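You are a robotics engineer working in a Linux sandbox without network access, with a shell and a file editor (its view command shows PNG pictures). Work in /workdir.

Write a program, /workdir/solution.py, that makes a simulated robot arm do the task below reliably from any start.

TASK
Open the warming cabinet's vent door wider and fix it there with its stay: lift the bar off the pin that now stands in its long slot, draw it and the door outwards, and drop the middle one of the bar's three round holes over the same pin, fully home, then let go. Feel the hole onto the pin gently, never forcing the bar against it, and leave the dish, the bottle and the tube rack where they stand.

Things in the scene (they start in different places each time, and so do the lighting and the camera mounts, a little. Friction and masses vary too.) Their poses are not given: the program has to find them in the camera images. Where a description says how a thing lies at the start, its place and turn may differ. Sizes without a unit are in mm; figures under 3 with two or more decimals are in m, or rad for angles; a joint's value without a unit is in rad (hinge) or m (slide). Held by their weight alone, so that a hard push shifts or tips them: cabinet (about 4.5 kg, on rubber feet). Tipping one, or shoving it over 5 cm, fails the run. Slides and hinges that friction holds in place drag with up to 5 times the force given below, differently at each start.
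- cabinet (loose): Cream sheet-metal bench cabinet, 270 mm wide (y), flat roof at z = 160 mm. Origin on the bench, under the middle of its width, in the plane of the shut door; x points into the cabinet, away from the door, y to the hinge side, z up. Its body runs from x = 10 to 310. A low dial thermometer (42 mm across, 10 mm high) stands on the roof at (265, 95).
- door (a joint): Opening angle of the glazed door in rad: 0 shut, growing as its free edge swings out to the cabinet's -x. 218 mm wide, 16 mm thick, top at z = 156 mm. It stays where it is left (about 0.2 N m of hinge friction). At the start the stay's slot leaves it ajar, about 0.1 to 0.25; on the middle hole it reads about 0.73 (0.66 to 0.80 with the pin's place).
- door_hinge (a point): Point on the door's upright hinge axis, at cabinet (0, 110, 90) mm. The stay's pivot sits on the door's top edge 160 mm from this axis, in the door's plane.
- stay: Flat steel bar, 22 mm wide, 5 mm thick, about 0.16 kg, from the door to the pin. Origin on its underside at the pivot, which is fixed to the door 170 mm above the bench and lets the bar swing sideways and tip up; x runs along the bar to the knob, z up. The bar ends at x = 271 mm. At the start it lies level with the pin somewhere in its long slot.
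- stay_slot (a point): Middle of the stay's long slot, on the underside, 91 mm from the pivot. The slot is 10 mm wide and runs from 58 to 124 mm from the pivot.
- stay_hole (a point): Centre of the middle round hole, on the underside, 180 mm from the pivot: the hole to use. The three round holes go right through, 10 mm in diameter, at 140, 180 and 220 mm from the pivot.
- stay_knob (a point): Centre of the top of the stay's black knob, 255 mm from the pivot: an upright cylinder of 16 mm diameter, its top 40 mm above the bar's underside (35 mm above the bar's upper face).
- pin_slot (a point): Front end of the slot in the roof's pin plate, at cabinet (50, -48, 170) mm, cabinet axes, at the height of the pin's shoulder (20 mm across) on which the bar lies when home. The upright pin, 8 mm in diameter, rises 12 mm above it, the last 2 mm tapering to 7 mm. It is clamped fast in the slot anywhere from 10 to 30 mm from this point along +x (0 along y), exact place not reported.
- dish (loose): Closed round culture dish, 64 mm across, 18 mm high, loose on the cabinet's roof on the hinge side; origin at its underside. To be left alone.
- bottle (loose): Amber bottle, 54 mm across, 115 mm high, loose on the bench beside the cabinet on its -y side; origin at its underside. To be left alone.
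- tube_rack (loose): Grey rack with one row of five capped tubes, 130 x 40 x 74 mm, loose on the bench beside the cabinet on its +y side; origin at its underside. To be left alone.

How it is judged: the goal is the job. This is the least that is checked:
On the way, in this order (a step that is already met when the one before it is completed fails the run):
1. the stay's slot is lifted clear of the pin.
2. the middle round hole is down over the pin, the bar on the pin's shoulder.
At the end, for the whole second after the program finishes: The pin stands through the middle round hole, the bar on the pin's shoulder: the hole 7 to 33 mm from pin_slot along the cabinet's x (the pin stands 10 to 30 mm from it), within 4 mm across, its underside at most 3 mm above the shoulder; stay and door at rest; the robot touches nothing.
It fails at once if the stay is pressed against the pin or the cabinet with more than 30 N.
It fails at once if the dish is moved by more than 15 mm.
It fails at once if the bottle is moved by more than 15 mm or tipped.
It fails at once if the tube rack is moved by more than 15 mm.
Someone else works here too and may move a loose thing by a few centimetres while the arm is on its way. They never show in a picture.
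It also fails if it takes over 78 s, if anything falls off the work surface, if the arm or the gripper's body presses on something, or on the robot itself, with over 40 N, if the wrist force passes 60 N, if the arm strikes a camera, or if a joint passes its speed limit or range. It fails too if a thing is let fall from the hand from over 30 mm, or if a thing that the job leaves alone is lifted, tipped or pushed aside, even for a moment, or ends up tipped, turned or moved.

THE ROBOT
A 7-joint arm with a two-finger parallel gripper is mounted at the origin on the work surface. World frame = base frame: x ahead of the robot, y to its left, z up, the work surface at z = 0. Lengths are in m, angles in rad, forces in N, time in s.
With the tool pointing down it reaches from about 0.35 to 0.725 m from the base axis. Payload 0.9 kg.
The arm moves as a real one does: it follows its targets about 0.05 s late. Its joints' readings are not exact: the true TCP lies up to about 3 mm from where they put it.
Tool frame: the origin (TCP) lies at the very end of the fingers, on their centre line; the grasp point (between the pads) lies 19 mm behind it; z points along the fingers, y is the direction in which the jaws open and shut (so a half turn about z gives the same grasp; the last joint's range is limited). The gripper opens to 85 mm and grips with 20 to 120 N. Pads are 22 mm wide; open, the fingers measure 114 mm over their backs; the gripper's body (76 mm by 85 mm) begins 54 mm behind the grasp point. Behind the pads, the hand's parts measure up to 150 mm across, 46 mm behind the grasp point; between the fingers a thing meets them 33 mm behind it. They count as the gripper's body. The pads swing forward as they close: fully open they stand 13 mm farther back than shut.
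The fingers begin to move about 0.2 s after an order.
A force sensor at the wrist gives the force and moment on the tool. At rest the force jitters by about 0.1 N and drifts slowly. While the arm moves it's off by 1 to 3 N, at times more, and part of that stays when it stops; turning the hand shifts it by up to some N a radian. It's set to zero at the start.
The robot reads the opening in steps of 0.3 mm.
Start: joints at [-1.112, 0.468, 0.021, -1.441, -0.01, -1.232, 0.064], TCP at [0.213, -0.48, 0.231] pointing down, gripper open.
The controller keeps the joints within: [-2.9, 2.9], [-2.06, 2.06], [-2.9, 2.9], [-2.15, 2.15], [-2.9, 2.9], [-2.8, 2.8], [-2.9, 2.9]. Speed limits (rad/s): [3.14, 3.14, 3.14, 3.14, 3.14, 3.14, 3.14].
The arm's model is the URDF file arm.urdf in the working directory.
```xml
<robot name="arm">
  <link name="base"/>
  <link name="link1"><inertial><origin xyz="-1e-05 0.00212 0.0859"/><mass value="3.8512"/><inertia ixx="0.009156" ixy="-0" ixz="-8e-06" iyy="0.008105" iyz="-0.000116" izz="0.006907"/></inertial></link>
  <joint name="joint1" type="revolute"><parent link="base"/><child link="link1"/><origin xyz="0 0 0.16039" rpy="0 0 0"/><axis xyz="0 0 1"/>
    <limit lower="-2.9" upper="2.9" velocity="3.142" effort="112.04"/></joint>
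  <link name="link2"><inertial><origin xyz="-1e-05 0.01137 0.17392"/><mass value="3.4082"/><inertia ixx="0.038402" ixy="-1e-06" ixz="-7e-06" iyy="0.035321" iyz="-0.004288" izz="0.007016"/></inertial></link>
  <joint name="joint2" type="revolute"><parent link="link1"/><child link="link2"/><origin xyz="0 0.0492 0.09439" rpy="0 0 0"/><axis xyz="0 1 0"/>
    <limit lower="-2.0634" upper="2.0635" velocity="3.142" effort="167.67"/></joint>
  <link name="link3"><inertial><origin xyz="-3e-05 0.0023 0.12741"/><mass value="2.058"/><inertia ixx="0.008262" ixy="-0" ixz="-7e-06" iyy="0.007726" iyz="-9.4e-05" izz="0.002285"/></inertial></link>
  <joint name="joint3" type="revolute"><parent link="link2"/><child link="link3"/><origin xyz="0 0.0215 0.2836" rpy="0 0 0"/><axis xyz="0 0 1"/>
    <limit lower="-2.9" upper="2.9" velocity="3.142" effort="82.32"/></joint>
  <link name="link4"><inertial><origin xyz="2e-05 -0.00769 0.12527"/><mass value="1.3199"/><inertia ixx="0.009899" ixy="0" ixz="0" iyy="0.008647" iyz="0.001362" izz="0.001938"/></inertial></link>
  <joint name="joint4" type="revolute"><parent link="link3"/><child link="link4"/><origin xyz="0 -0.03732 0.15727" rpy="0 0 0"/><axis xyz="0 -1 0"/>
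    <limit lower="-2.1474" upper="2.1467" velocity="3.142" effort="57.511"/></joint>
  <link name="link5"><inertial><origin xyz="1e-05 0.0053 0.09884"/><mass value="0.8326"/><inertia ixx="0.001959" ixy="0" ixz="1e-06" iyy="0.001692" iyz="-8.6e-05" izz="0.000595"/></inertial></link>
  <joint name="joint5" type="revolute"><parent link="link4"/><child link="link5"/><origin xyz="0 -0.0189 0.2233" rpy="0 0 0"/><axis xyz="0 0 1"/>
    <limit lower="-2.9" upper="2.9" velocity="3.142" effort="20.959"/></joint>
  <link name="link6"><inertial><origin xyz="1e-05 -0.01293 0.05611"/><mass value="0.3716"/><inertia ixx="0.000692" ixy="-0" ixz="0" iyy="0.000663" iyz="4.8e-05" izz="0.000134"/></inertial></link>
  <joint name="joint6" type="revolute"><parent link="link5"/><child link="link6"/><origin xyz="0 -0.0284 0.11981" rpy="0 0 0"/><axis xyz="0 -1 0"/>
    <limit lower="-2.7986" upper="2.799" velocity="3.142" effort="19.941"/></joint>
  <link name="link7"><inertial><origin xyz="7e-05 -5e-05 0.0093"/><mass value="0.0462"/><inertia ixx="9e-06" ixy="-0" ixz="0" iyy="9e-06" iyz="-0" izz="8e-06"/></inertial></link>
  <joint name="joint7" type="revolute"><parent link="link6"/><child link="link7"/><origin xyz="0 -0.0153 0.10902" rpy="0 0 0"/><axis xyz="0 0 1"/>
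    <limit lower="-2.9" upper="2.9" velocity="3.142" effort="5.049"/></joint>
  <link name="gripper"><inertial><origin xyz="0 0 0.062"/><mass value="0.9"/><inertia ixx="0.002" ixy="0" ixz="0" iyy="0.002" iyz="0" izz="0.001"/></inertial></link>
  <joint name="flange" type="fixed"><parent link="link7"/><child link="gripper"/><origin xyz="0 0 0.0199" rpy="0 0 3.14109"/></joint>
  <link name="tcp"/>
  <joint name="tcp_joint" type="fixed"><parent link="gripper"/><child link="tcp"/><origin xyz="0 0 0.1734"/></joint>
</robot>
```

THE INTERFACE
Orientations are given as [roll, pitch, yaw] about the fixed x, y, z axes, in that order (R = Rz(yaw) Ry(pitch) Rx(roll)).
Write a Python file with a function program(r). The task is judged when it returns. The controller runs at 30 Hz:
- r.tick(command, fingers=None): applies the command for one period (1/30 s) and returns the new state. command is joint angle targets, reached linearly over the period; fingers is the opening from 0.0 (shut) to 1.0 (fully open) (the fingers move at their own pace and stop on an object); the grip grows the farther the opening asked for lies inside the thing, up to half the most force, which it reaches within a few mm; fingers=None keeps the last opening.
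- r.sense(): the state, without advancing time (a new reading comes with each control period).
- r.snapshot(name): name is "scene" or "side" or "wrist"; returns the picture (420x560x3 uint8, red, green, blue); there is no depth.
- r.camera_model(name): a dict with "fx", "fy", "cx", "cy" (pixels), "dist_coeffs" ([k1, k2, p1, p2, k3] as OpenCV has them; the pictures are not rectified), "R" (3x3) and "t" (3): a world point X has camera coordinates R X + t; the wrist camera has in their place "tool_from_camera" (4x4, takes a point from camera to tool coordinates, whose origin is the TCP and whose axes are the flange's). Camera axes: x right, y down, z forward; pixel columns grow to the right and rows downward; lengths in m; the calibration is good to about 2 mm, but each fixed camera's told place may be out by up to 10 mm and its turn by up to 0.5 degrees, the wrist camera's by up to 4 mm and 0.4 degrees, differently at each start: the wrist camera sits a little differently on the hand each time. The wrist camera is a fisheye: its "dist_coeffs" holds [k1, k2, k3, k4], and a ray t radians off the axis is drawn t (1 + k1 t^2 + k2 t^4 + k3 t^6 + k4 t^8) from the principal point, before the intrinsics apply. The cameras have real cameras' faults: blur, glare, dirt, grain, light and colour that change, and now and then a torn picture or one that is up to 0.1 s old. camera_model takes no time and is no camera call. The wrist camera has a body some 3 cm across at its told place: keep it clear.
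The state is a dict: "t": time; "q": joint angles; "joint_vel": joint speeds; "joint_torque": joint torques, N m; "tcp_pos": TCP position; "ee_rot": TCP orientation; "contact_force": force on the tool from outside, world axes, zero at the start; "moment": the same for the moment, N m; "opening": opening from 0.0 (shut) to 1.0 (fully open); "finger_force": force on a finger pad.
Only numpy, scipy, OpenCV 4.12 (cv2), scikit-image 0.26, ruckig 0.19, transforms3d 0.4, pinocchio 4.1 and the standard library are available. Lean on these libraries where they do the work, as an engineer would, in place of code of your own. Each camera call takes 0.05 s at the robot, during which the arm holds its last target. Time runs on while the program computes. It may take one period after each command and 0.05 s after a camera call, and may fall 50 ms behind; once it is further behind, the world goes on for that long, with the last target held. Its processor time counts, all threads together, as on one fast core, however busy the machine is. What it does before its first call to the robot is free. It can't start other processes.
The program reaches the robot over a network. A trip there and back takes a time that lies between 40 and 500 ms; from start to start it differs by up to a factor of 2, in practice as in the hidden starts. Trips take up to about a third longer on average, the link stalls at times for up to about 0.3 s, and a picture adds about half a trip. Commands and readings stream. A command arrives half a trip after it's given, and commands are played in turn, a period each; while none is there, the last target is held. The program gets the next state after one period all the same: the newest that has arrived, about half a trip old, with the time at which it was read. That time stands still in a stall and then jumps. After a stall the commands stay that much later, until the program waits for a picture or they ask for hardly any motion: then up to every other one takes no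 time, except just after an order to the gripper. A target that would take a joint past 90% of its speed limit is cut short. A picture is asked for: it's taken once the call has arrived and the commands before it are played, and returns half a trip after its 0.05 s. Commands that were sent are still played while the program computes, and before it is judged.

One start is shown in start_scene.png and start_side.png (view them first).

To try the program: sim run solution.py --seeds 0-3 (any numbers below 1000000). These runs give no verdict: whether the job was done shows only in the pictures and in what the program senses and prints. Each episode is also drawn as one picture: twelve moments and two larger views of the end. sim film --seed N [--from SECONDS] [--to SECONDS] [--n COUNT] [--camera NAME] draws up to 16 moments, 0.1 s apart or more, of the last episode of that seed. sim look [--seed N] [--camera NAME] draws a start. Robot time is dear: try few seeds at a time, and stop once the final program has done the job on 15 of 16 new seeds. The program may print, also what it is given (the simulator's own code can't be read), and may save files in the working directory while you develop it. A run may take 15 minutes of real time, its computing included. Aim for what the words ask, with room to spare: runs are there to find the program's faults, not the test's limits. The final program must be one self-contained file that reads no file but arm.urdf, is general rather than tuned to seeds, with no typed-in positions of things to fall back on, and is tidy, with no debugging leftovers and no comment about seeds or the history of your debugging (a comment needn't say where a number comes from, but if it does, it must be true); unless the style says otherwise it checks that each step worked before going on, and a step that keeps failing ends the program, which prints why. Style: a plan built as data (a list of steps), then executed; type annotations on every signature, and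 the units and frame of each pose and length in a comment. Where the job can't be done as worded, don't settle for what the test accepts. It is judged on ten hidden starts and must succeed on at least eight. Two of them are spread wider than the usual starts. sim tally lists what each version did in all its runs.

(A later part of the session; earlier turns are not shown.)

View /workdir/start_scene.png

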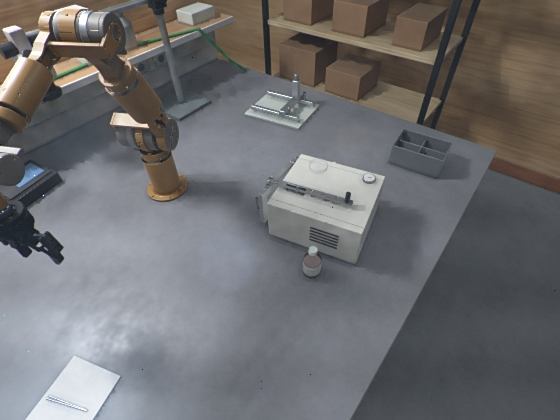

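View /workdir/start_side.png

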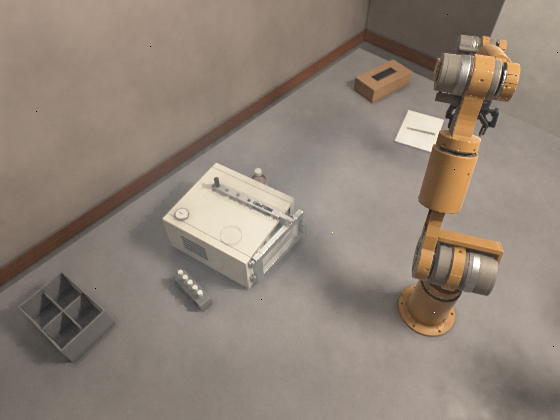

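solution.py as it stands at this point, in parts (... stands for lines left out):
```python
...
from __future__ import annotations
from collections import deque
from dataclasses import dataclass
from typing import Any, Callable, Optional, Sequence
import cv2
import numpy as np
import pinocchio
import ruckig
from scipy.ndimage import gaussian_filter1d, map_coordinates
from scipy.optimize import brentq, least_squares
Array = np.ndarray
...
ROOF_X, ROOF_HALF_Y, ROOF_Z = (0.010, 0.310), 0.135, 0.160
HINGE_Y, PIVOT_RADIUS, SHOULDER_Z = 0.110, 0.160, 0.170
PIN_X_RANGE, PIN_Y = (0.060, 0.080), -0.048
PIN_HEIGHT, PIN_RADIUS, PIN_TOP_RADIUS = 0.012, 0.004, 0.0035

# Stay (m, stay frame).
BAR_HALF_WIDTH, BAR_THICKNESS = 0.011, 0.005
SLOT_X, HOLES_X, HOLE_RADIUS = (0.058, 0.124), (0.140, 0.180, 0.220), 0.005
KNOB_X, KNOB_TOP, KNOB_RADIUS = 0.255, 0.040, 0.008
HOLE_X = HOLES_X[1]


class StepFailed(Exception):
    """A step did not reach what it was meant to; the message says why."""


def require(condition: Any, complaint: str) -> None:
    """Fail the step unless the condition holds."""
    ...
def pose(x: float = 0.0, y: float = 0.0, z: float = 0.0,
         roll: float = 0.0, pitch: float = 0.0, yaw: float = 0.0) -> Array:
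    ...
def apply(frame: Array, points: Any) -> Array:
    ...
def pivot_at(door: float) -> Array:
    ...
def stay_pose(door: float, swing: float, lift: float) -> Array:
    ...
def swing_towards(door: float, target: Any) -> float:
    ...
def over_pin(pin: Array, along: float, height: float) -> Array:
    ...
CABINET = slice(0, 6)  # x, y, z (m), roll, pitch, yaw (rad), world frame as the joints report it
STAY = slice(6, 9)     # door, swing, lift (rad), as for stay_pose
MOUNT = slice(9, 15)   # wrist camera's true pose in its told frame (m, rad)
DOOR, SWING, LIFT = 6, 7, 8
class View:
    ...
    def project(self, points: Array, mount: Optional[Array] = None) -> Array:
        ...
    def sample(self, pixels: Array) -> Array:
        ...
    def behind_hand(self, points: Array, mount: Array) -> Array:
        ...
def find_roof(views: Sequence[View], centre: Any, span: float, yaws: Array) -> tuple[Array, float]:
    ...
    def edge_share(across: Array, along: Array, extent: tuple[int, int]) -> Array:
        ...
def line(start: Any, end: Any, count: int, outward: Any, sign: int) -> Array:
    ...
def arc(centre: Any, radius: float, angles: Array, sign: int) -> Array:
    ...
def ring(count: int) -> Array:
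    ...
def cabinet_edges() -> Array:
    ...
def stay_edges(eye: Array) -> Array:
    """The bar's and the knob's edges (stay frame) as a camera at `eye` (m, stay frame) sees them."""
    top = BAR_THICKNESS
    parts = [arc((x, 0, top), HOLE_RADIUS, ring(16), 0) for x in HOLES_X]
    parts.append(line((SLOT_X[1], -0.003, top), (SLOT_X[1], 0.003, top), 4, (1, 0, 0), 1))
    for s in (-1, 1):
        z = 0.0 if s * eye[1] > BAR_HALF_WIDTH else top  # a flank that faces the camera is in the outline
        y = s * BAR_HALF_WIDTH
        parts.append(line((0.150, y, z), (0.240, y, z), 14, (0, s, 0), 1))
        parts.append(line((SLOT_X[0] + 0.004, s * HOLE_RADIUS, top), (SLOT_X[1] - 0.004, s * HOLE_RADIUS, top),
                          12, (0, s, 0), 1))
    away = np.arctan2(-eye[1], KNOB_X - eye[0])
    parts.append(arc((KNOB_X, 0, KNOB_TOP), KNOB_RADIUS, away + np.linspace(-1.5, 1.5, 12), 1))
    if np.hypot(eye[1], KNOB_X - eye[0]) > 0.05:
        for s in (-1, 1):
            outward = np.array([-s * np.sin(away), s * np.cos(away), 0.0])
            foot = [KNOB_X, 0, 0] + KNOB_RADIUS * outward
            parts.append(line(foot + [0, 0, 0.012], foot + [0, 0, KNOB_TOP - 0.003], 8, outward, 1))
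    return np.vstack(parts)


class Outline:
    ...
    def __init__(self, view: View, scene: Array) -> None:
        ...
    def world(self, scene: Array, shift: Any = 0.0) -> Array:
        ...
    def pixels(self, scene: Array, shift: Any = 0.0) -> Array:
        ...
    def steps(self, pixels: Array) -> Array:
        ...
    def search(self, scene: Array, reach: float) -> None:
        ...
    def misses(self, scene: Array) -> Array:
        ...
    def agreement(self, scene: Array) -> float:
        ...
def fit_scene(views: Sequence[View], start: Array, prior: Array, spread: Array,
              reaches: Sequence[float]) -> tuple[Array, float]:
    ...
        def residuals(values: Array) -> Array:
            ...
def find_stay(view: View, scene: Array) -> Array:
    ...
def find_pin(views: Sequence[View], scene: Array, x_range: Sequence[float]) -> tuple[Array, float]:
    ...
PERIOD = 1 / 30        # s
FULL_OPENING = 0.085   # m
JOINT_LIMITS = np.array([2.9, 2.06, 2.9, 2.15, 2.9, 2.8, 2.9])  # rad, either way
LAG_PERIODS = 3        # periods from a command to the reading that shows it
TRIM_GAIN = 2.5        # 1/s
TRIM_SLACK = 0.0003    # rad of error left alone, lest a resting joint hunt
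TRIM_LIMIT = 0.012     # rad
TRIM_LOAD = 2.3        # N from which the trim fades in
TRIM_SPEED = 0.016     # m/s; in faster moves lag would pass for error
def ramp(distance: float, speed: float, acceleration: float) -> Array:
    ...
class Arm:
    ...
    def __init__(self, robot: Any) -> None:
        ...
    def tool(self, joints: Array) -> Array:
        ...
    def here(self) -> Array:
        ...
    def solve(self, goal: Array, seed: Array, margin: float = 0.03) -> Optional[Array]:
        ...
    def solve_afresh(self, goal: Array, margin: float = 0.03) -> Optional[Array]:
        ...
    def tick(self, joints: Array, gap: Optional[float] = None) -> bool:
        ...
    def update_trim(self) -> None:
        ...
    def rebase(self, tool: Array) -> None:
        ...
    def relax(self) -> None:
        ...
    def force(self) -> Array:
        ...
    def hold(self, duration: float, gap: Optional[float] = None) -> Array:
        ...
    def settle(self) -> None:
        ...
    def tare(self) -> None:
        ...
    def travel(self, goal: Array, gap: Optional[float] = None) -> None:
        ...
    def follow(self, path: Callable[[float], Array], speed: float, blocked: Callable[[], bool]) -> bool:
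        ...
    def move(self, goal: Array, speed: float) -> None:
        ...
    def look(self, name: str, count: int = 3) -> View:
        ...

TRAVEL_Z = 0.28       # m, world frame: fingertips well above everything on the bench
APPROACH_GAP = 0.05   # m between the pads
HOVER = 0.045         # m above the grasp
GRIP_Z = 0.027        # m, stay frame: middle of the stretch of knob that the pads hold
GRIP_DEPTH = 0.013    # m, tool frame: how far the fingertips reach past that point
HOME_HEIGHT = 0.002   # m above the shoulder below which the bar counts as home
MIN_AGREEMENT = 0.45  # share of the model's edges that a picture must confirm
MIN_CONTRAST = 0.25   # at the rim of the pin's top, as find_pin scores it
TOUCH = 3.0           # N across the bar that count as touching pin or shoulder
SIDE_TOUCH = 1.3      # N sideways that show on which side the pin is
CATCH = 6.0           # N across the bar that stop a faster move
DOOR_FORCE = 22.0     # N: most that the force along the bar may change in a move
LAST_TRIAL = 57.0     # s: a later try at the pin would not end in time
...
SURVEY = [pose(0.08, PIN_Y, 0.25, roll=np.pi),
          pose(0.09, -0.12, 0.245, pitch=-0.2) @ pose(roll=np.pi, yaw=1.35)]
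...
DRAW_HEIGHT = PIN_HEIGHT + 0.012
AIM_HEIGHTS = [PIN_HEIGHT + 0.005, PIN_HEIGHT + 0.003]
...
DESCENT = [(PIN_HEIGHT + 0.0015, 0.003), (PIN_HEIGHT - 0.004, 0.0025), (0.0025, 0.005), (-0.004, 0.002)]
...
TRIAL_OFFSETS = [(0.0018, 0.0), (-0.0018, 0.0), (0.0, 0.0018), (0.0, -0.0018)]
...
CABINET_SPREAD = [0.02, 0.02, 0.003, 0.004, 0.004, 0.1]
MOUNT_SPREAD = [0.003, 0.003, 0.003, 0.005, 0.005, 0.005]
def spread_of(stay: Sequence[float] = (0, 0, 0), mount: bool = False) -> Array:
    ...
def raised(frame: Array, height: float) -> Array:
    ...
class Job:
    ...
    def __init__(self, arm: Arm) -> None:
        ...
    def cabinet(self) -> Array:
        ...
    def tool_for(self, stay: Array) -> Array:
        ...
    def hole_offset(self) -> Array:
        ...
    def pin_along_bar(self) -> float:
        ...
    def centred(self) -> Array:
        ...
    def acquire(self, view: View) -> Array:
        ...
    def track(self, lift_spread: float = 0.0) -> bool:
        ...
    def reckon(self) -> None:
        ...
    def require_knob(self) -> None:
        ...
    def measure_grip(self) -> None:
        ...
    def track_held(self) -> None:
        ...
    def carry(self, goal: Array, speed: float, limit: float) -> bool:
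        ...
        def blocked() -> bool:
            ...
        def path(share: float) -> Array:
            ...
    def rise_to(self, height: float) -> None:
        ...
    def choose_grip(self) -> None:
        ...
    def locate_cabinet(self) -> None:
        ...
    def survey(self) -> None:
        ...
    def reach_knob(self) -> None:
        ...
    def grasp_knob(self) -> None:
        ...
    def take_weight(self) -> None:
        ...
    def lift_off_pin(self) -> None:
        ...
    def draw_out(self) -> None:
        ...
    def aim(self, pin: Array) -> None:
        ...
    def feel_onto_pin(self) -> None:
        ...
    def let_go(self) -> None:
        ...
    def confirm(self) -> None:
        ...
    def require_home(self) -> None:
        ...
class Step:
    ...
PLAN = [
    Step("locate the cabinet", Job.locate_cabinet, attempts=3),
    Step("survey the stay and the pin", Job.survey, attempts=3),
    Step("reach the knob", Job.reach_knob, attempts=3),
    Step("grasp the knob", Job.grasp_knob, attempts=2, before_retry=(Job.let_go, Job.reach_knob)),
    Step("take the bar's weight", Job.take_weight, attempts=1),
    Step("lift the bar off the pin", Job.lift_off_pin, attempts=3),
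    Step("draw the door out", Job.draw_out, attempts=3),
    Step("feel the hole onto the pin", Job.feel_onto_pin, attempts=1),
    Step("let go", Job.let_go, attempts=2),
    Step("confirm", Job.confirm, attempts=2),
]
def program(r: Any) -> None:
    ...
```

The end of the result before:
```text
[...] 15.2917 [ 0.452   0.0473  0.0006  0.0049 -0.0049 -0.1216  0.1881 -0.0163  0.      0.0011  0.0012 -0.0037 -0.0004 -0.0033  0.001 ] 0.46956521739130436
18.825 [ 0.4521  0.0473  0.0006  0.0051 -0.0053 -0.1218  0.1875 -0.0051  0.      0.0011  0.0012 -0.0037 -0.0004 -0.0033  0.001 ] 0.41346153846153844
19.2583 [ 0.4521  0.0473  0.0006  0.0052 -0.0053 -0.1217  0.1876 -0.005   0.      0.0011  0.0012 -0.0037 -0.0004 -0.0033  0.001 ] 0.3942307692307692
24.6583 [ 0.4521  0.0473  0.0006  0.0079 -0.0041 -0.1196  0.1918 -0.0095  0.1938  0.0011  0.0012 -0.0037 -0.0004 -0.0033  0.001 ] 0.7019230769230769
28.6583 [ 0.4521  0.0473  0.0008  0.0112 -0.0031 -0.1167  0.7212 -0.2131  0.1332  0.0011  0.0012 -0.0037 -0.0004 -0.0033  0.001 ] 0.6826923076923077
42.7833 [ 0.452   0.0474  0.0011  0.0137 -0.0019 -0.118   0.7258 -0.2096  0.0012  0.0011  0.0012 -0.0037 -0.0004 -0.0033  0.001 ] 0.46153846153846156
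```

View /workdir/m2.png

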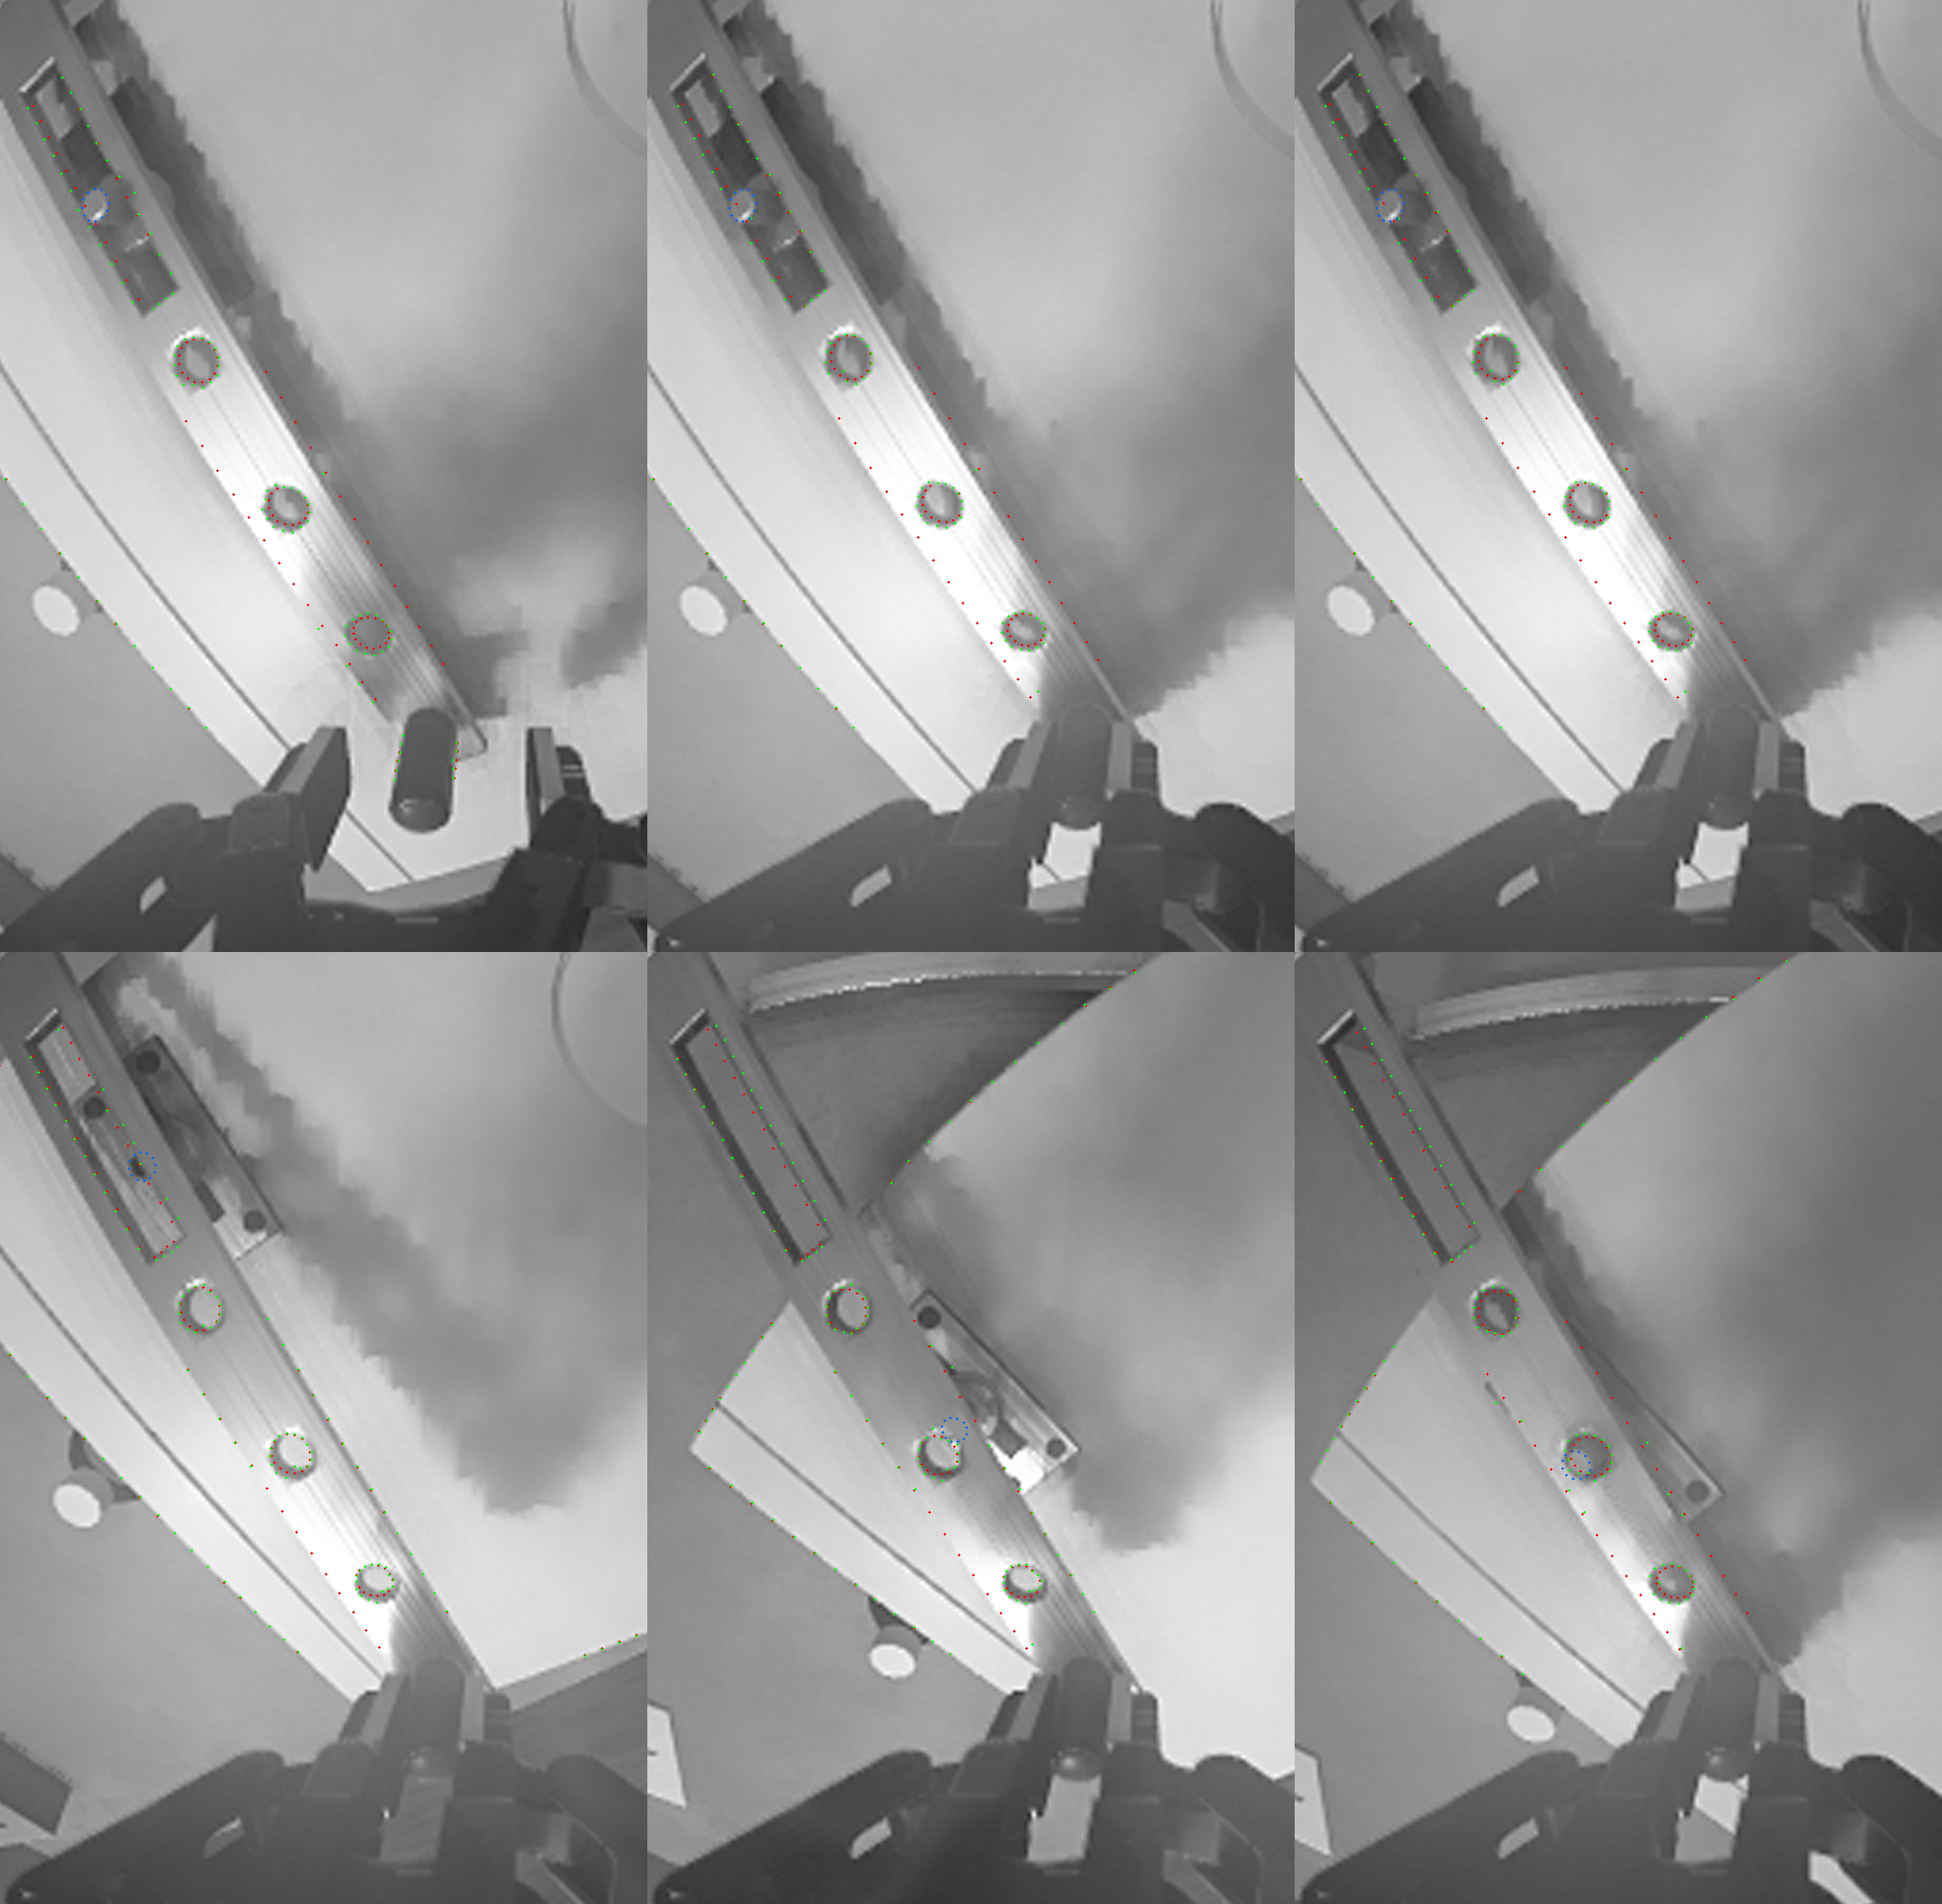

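```bash
cd /workdir; cat > dev/var.py <<'E'
import sys,pickle,glob,numpy as np
sys.path.insert(0,'.');import solution as S;from solution import *
np.set_printoptions(precision=2,suppress=True,linewidth=220)
mk=lambda v:View(**dict(v,grey=v['grey'].astype('f4')))
def make(rim,mode,slot):
  def stay_edges(eye):
    top = BAR_THICKNESS
    parts = [arc((x, 0, top), rim, ring(16), 0) for x in HOLES_X]
    parts.append(line((SLOT_X[1], -0.003, top), (SLOT_X[1], 0.003, top), 4, (1, 0, 0), slot))
    for s in (-1, 1):
        z = 0.0 if s * eye[1] > BAR_HALF_WIDTH and mode<2 else top
        y = s * BAR_HALF_WIDTH
        parts.append(line((0.150, y, z), (0.240, y, z), 14, (0, s, 0), 1 if mode==0 else 0))
        parts.append(line((SLOT_X[0] + 0.004, s * HOLE_RADIUS, top), (SLOT_X[1] - 0.004, s * HOLE_RADIUS, top),12, (0, s, 0), slot))
    away = np.arctan2(-eye[1], KNOB_X - eye[0])
    parts.append(arc((KNOB_X, 0, KNOB_TOP), KNOB_RADIUS, away + np.linspace(-1.5, 1.5, 12), 1))
    if np.hypot(eye[1], KNOB_X - eye[0]) > 0.05:
        for s in (-1, 1):
            outward = np.array([-s * np.sin(away), s * np.cos(away), 0.0])
            foot = [KNOB_X, 0, 0] + KNOB_RADIUS * outward
            parts.append(line(foot + [0, 0, 0.012], foot + [0, 0, KNOB_TOP - 0.003], 8, outward, 1))
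    return np.vstack(parts)
  return stay_edges
R=[]
for f in sorted(glob.glob('data/run_*')):
    L=pickle.load(open(f,'rb'));k=[i for i,v in enumerate(L['views']) if len(v[1])==3][-1]
    if len(L['views'])<k+12: continue
    R.append((f,[(mk(v[1][0]),v[2][0]) for v in L['views'][k+8:k+9]+L['views'][k+10:-1] ],))
for var in[(.005,0,1),(.005,1,1),(.005,2,1),(.0055,0,1),(.0055,1,1),(.0055,2,1),(.0058,2,1),(.0055,2,0)]:
    S.stay_edges=make(*var);A=[];W=[];sd=[];mean=[]
    for f,vs in R:
        H=[]
        for v,s in vs:
            s1,a=fit_scene([v],s,s,spread_of((.03,.03,0)),(3,2,2));A.append(a)
            T=lambda s:np.linalg.inv(v.camera)@pose(*s[CABINET])@stay_pose(*s[STAY])
            if v.jaw_gap<.02:H.append(apply(T(s1),[.18,0,0])*1e3)
            for d in((.06,0),(0,.05)):
                w=s.copy();w[6:8]+=d;W.append(fit_scene([v],w,w,spread_of((.03,.03,0)),(3,2))[1])
        sd.append(np.std(H,0));mean.append(np.mean(H,0))
    print(var,'right',np.percentile(A,[0,5,50]),'wrong',np.percentile(W,[50,90,100]),'in-hand sd',np.mean(sd,0),np.max(sd,0),np.mean(mean,0))
E
OMP_NUM_THREADS=1 python3 dev/var.py
```

```text
(0.005, 0, 1) right [0.4  0.57 0.71] wrong [0.38 0.55 0.81] in-hand sd [0.18 0.19 0.26] [0.71 0.31 0.46] [-51.08 -34.07 135.09]
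(0.005, 1, 1) right [0.59 0.65 0.81] wrong [0.42 0.6  0.81] in-hand sd [0.13 0.19 0.25] [0.27 0.32 0.46] [-51.12 -34.06 135.08]
(0.005, 2, 1) right [0.56 0.68 0.78] wrong [0.4  0.56 0.73] in-hand sd [0.15 0.19 0.26] [0.33 0.33 0.47] [-51.09 -34.06 135.08]
(0.0055, 0, 1) right [0.56 0.66 0.77] wrong [0.38 0.54 0.81] in-hand sd [0.14 0.14 0.24] [0.28 0.34 0.41] [-51.03 -34.15 135.05]
(0.0055, 1, 1) right [0.7  0.78 0.86] wrong [0.42 0.59 0.81] in-hand sd [0.13 0.14 0.24] [0.28 0.34 0.4 ] [-51.06 -34.12 135.05]
(0.0055, 2, 1) right [0.67 0.76 0.84] wrong [0.41 0.55 0.72] in-hand sd [0.14 0.14 0.24] [0.31 0.34 0.41] [-51.05 -34.12 135.05]
(0.0058, 2, 1) right [0.67 0.73 0.84] wrong [0.4  0.55 0.7 ] in-hand sd [0.13 0.13 0.22] [0.34 0.33 0.42] [-51.04 -34.11 135.09]
(0.0055, 2, 0) right [0.66 0.79 0.86] wrong [0.46 0.6  0.72] in-hand sd [0.14 0.14 0.23] [0.3  0.31 0.41] [-51.05 -34.13 135.04]
```

```bash
cd /workdir; python3 - <<'E'
exec(open('dev/ed.py').read())
rep("HOLE_X = HOLES_X[1]\n","HOLE_X = HOLES_X[1]\nRIM_RADIUS = 0.0055  # of a hole's outline on the bar's upper face, as the pictures show it\n")
rep("arc((x, 0, top), HOLE_RADIUS,","arc((x, 0, top), RIM_RADIUS,")
rep("14, (0, s, 0), 1))","14, (0, s, 0), 0))  # glare can outshine the roof")
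rep("MIN_AGREEMENT = 0.45 ","MIN_AGREEMENT = 0.5  ")
rep("SLOT_X, HOLES_X, HOLE_RADIUS = (0.058, 0.124), (0.140, 0.180, 0.220), 0.005","SLOT_X, SLOT_HALF_WIDTH = (0.058, 0.124), 0.005\nHOLES_X = (0.140, 0.180, 0.220)")
rep('''        parts.append(line((SLOT_X[0] + 0.004, s * HOLE_RADIUS, top), (SLOT_X[1] - 0.004, s * HOLE_RADIUS, top),
                          12, (0, s, 0), 1))''','''        y = s * SLOT_HALF_WIDTH
        parts.append(line((SLOT_X[0] + 0.004, y, top), (SLOT_X[1] - 0.004, y, top), 12, (0, s, 0), 1))''')
save()
E
OMP_NUM_THREADS=1 python3 - <<'E'
import sys,pickle,glob,numpy as np
from solution import *
np.set_printoptions(precision=1,suppress=True,linewidth=220)
mk=lambda v:View(**dict(v,grey=v['grey'].astype('f4')))
for f in sorted(glob.glob('data/run_*')):
    L=pickle.load(open(f,'rb'));k=[i for i,v in enumerate(L['views']) if len(v[1])==3][-1]
    if len(L['views'])<k+12: continue
    j=Job(None);sc=L['views'][k][2][0];V=[mk(v) for v in L['views'][k][1]]+[mk(L['views'][k+10][1][0])];o=[]
    K=lambda s:apply(pose(*s[CABINET])@stay_pose(*s[STAY]),[.255,0,.027])
    for v in V:
        j.scene=sc.copy();j.scene[:2]+=.03,-.04;j.scene[5]+=.12
        o.append(np.linalg.norm(K(j.acquire(v))-K(sc))*1e3)
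    print(f,np.array(o))
E
sim run solution.py --seeds 200-203; sim run solution.py --seeds 204-207
```

```text
data/run_433_52.pkl [0.5 0.3 0.3 0.6]
data/run_434_182.pkl [0.5 0.5 0.2 0.6]
data/run_444_53.pkl [0.3 0.3 0.2 0.6]
data/run_449_-127.pkl [0.3 0.1 0.3 0.7]
data/run_450_-127.pkl [0.3 0.1 0.3 0.6]
data/run_452_48.pkl [0.4 0.3 0.9 0.9]
data/run_460_-68.pkl [0.5 0.4 0.4 0.4]
data/run_462_-96.pkl [0.2 0.3 0.3 0.5]
data/run_462_47.pkl [0.3 0.6 0.2 0.5]
data/run_464_66.pkl [0.2 0.2 0.4 0.8]
data/run_483_-25.pkl [0.3 0.4 0.2 0.8]
data/run_486_-14.pkl [0.3 0.4 0.3 0.7]
data/run_489_169.pkl [0.2 0.2 0.2 0.7]
seed 200: ran (45.28 s, 0.96 s of it while the program computed)
  peaks (forces smoothed over 0.04 s; joint_speed as a share of its limit): {'wrist_N': 4.53, 'joint_speed': 0.42}
  printed:
    Done: the door stands at 0.72 rad on the middle hole.
seed 201: ran (46.58 s, 0.97 s of it while the program computed)
  peaks (forces smoothed over 0.04 s; joint_speed as a share of its limit): {'wrist_N': 4.15, 'joint_speed': 0.42}
  printed:
    Done: the door stands at 0.72 rad on the middle hole.
seed 202: ran (46.34 s, 0.94 s of it while the program computed)
  peaks (forces smoothed over 0.04 s; joint_speed as a share of its limit): {'wrist_N': 4.5, 'joint_speed': 0.42}
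  printed:
    Done: the door stands at 0.74 rad on the middle hole.
seed 203: ran (45.38 s, 0.95 s of it while the program computed)
  peaks (forces smoothed over 0.04 s; joint_speed as a share of its limit): {'wrist_N': 2.8, 'joint_speed': 0.42}
  printed:
    Done: the door stands at 0.68 rad on the middle hole.
seed 200 drawn, picture: /workdir/pics/film_40_200.png
seed 201 drawn, picture: /workdir/pics/film_40_201.png
seed 202 drawn, picture: /workdir/pics/film_40_202.png
seed 203 drawn, picture: /workdir/pics/film_40_203.png
4 run
seed 204: ran (46.51 s, 1.05 s of it while the program computed)
  peaks (forces smoothed over 0.04 s; joint_speed as a share of its limit): {'wrist_N': 7.09, 'joint_speed': 0.42}
  printed:
    Done: the door stands at 0.77 rad on the middle hole.
seed 205: ran (45.43 s, 0.97 s of it while the program computed)
  peaks (forces smoothed over 0.04 s; joint_speed as a share of its limit): {'wrist_N': 3.25, 'joint_speed': 0.39}
  printed:
    Done: the door stands at 0.78 rad on the middle hole.
seed 206: ran (44.57 s, 0.97 s of it while the program computed)
  peaks (forces smoothed over 0.04 s; joint_speed as a share of its limit): {'wrist_N': 2.69, 'joint_speed': 0.42}
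  printed:
    Done: the door stands at 0.78 rad on the middle hole.
seed 207: ran (45.94 s, 1.02 s of it while the program computed)
  peaks (forces smoothed over 0.04 s; joint_speed as a share of its limit): {'wrist_N': 3.73, 'joint_speed': 0.42}
  printed:
    Done: the door stands at 0.73 rad on the middle hole.
seed 204 drawn, picture: /workdir/pics/film_44_204.png
seed 205 drawn, picture: /workdir/pics/film_44_205.png
seed 206 drawn, picture: /workdir/pics/film_44_206.png
seed 207 drawn, picture: /workdir/pics/film_44_207.png
4 run
```

```bash
cd /workdir; sim run solution.py --seeds 208-211; sim run solution.py --seeds 212-215; python3 - <<'E'
import cv2,glob,numpy as np
F=[cv2.imread(glob.glob(f'pics/film_*_{s}.png')[0]) for s in range(200,216)]
g=lambda f,n:np.vstack([np.hstack([f(x) for x in F[i:i+n]]) for i in range(0,16,n)])
cv2.imwrite('m.png',g(lambda x:cv2.resize(x[810:930,215:335],None,fx=3.5,fy=3.5,interpolation=2),4))
cv2.imwrite('m2.png',g(lambda x:np.hstack([x[70:210,60:290],x[520:660,960:1190]]),4))
E
```

View /workdir/m.png

View /workdir/m2.png

```text
seed 208: ran (44.4 s, 0.97 s of it while the program computed)
  peaks (forces smoothed over 0.04 s; joint_speed as a share of its limit): {'wrist_N': 6.59, 'joint_speed': 0.42}
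  printed:
    Done: the door stands at 0.68 rad on the middle hole.
seed 209: ran (46.07 s, 0.94 s of it while the program computed)
  peaks (forces smoothed over 0.04 s; joint_speed as a share of its limit): {'wrist_N': 4.89, 'joint_speed': 0.42}
  printed:
    Done: the door stands at 0.69 rad on the middle hole.
seed 210: ran (45.85 s, 0.98 s of it while the program computed)
  peaks (forces smoothed over 0.04 s; joint_speed as a share of its limit): {'wrist_N': 3.04, 'joint_speed': 0.42}
  printed:
    Done: the door stands at 0.72 rad on the middle hole.
seed 211: ran (45.46 s, 0.91 s of it while the program computed)
  peaks (forces smoothed over 0.04 s; joint_speed as a share of its limit): {'wrist_N': 5.85, 'joint_speed': 0.42}
  printed:
    Done: the door stands at 0.65 rad on the middle hole.
seed 208 drawn, picture: /workdir/pics/film_48_208.png
seed 209 drawn, picture: /workdir/pics/film_48_209.png
seed 210 drawn, picture: /workdir/pics/film_48_210.png
seed 211 drawn, picture: /workdir/pics/film_48_211.png
4 run
seed 212: ran (47.78 s, 1.02 s of it while the program computed)
  peaks (forces smoothed over 0.04 s; joint_speed as a share of its limit): {'wrist_N': 7.99, 'joint_speed': 0.42}
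  printed:
    Done: the door stands at 0.78 rad on the middle hole.
seed 213: ran (46.7 s, 0.97 s of it while the program computed)
  peaks (forces smoothed over 0.04 s; joint_speed as a share of its limit): {'wrist_N': 3.63, 'joint_speed': 0.42}
  printed:
    Done: the door stands at 0.68 rad on the middle hole.
seed 214: ran (46.28 s, 1.0 s of it while the program computed)
  peaks (forces smoothed over 0.04 s; joint_speed as a share of its limit): {'wrist_N': 4.49, 'joint_speed': 0.42}
  printed:
    Done: the door stands at 0.68 rad on the middle hole.
seed 215: ran (45.33 s, 0.97 s of it while the program computed)
  peaks (forces smoothed over 0.04 s; joint_speed as a share of its limit): {'wrist_N': 7.23, 'joint_speed': 0.42}
  printed:
    Done: the door stands at 0.79 rad on the middle hole.
seed 212 drawn, picture: /workdir/pics/film_52_212.png
seed 213 drawn, picture: /workdir/pics/film_52_213.png
seed 214 drawn, picture: /workdir/pics/film_52_214.png
seed 215 drawn, picture: /workdir/pics/film_52_215.png
4 run
```

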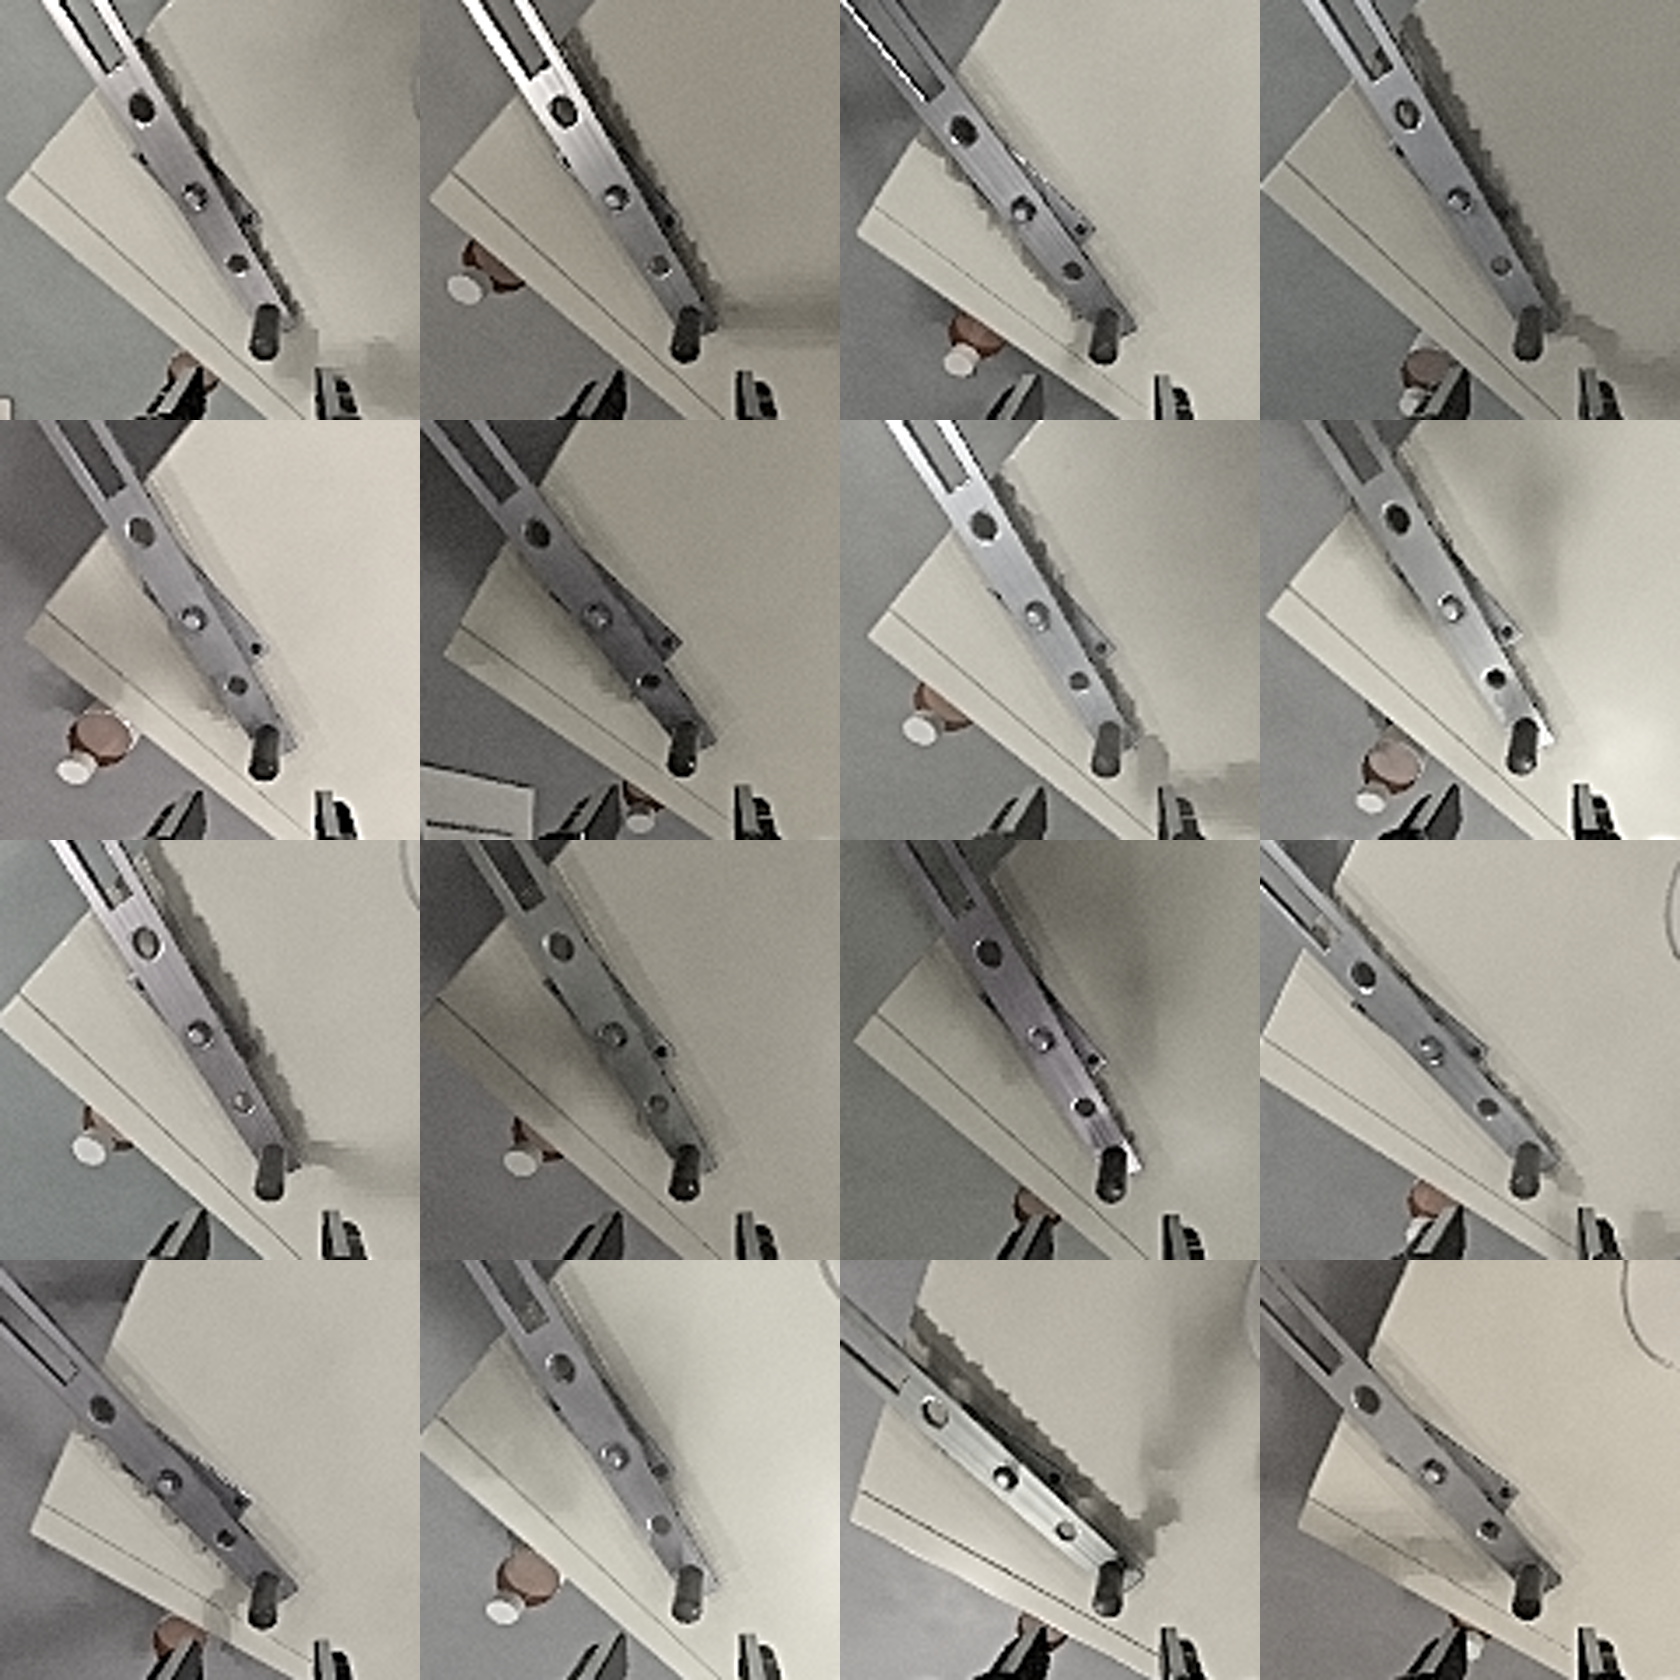

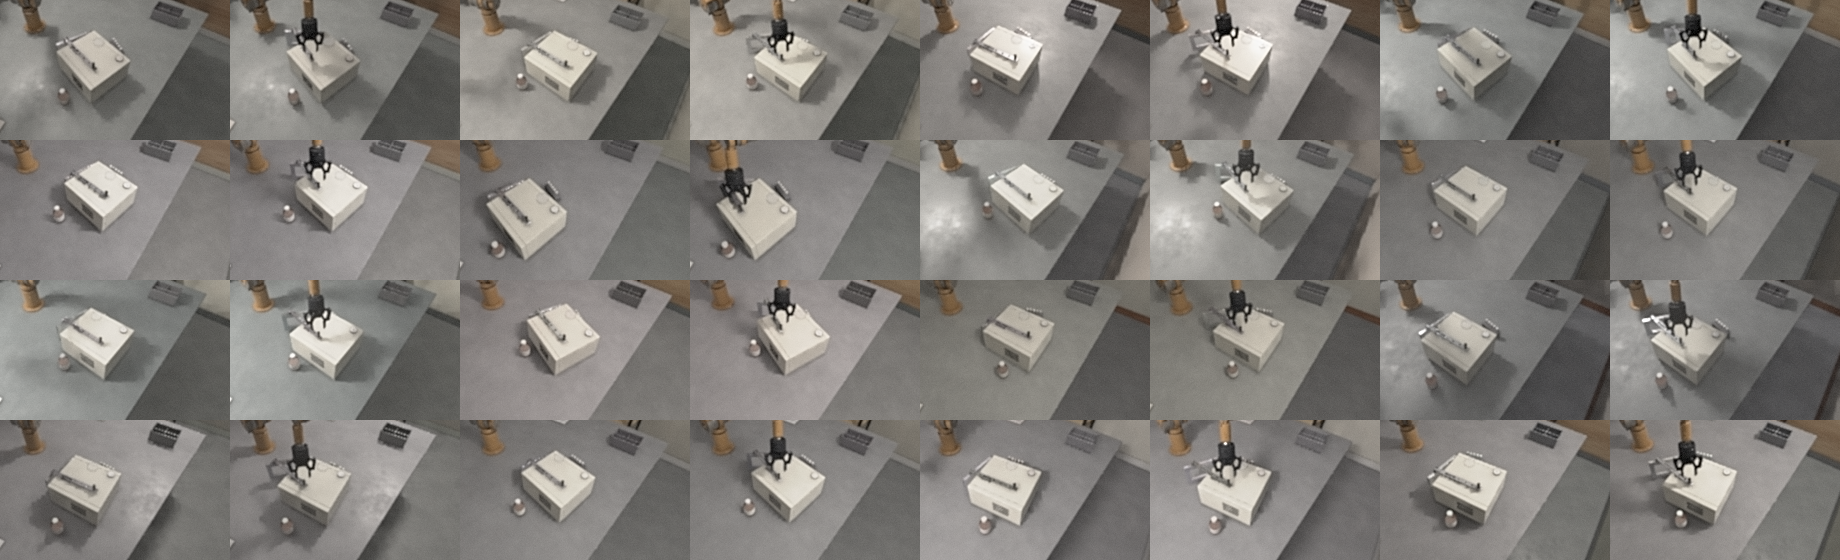

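```bash
cd /workdir; sim tally | cut -c1-200; grep -n -i -E "seed[^:,)\`.]|debug|pickle|open\(" solution.py; python3 - <<'E'
import ast
t=ast.parse(open('solution.py').read())
print([f.name for f in ast.walk(t) if isinstance(f,ast.FunctionDef) and (f.returns is None or any(a.annotation is None and a.arg!='self' for a in f.args.args))])
E
rm -f m.png m2.png m3.png o.txt; wc -l solution.py
```

```text
versions 1-1: 6 runs
version 2, dev/look.py: 4 runs, on seeds 0-3; peak wrist force 1 N, highest fall 0 mm, largest shift of a thing to be left alone 0 mm
version 3, dev/logged.py: 2 runs, on seeds 0-1; peak wrist force 8 N, highest fall 0 mm, largest shift of a thing to be left alone 0 mm
version 4, dev/logged.py: 4 runs, on seeds 0-3; peak wrist force 7 N, highest fall 0 mm, largest shift of a thing to be left alone 0 mm
version 5, dev/logged.py: 6 runs, on seeds 1-2,4-7; peak wrist force 7 N, highest fall 0 mm, largest shift of a thing to be left alone 0 mm
version 6, dev/a.py: 1 runs, on seeds 1; peak wrist force 6 N, highest fall 0 mm, largest shift of a thing to be left alone 0 mm
version 7, dev/b.py: 1 runs, on seeds 8; peak wrist force 8 N, highest fall 0 mm, largest shift of a thing to be left alone 0 mm
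version 8, dev/c.py: 1 runs, on seeds 9; peak wrist force 10 N, highest fall 0 mm, largest shift of a thing to be left alone 0 mm
version 9, dev/b.py: 1 runs, on seeds 8; peak wrist force 4 N, highest fall 0 mm, largest shift of a thing to be left alone 0 mm
version 10, dev/a.py: 1 runs, on seeds 10; peak wrist force 6 N, highest fall 0 mm, largest shift of a thing to be left alone 0 mm
version 11, solution.py: 8 runs, on seeds 100-107; peak wrist force 6 N, highest fall 0 mm, largest shift of a thing to be left alone 0 mm
version 12, dev/logged.py: 1 runs, on seeds 102; peak wrist force 6 N, highest fall 0 mm, largest shift of a thing to be left alone 0 mm
version 13, solution.py as it stands: 16 runs, on seeds 200-215; peak wrist force 8 N, highest fall 0 mm, largest shift of a thing to be left alone 0 mm
[]
891 solution.py
```

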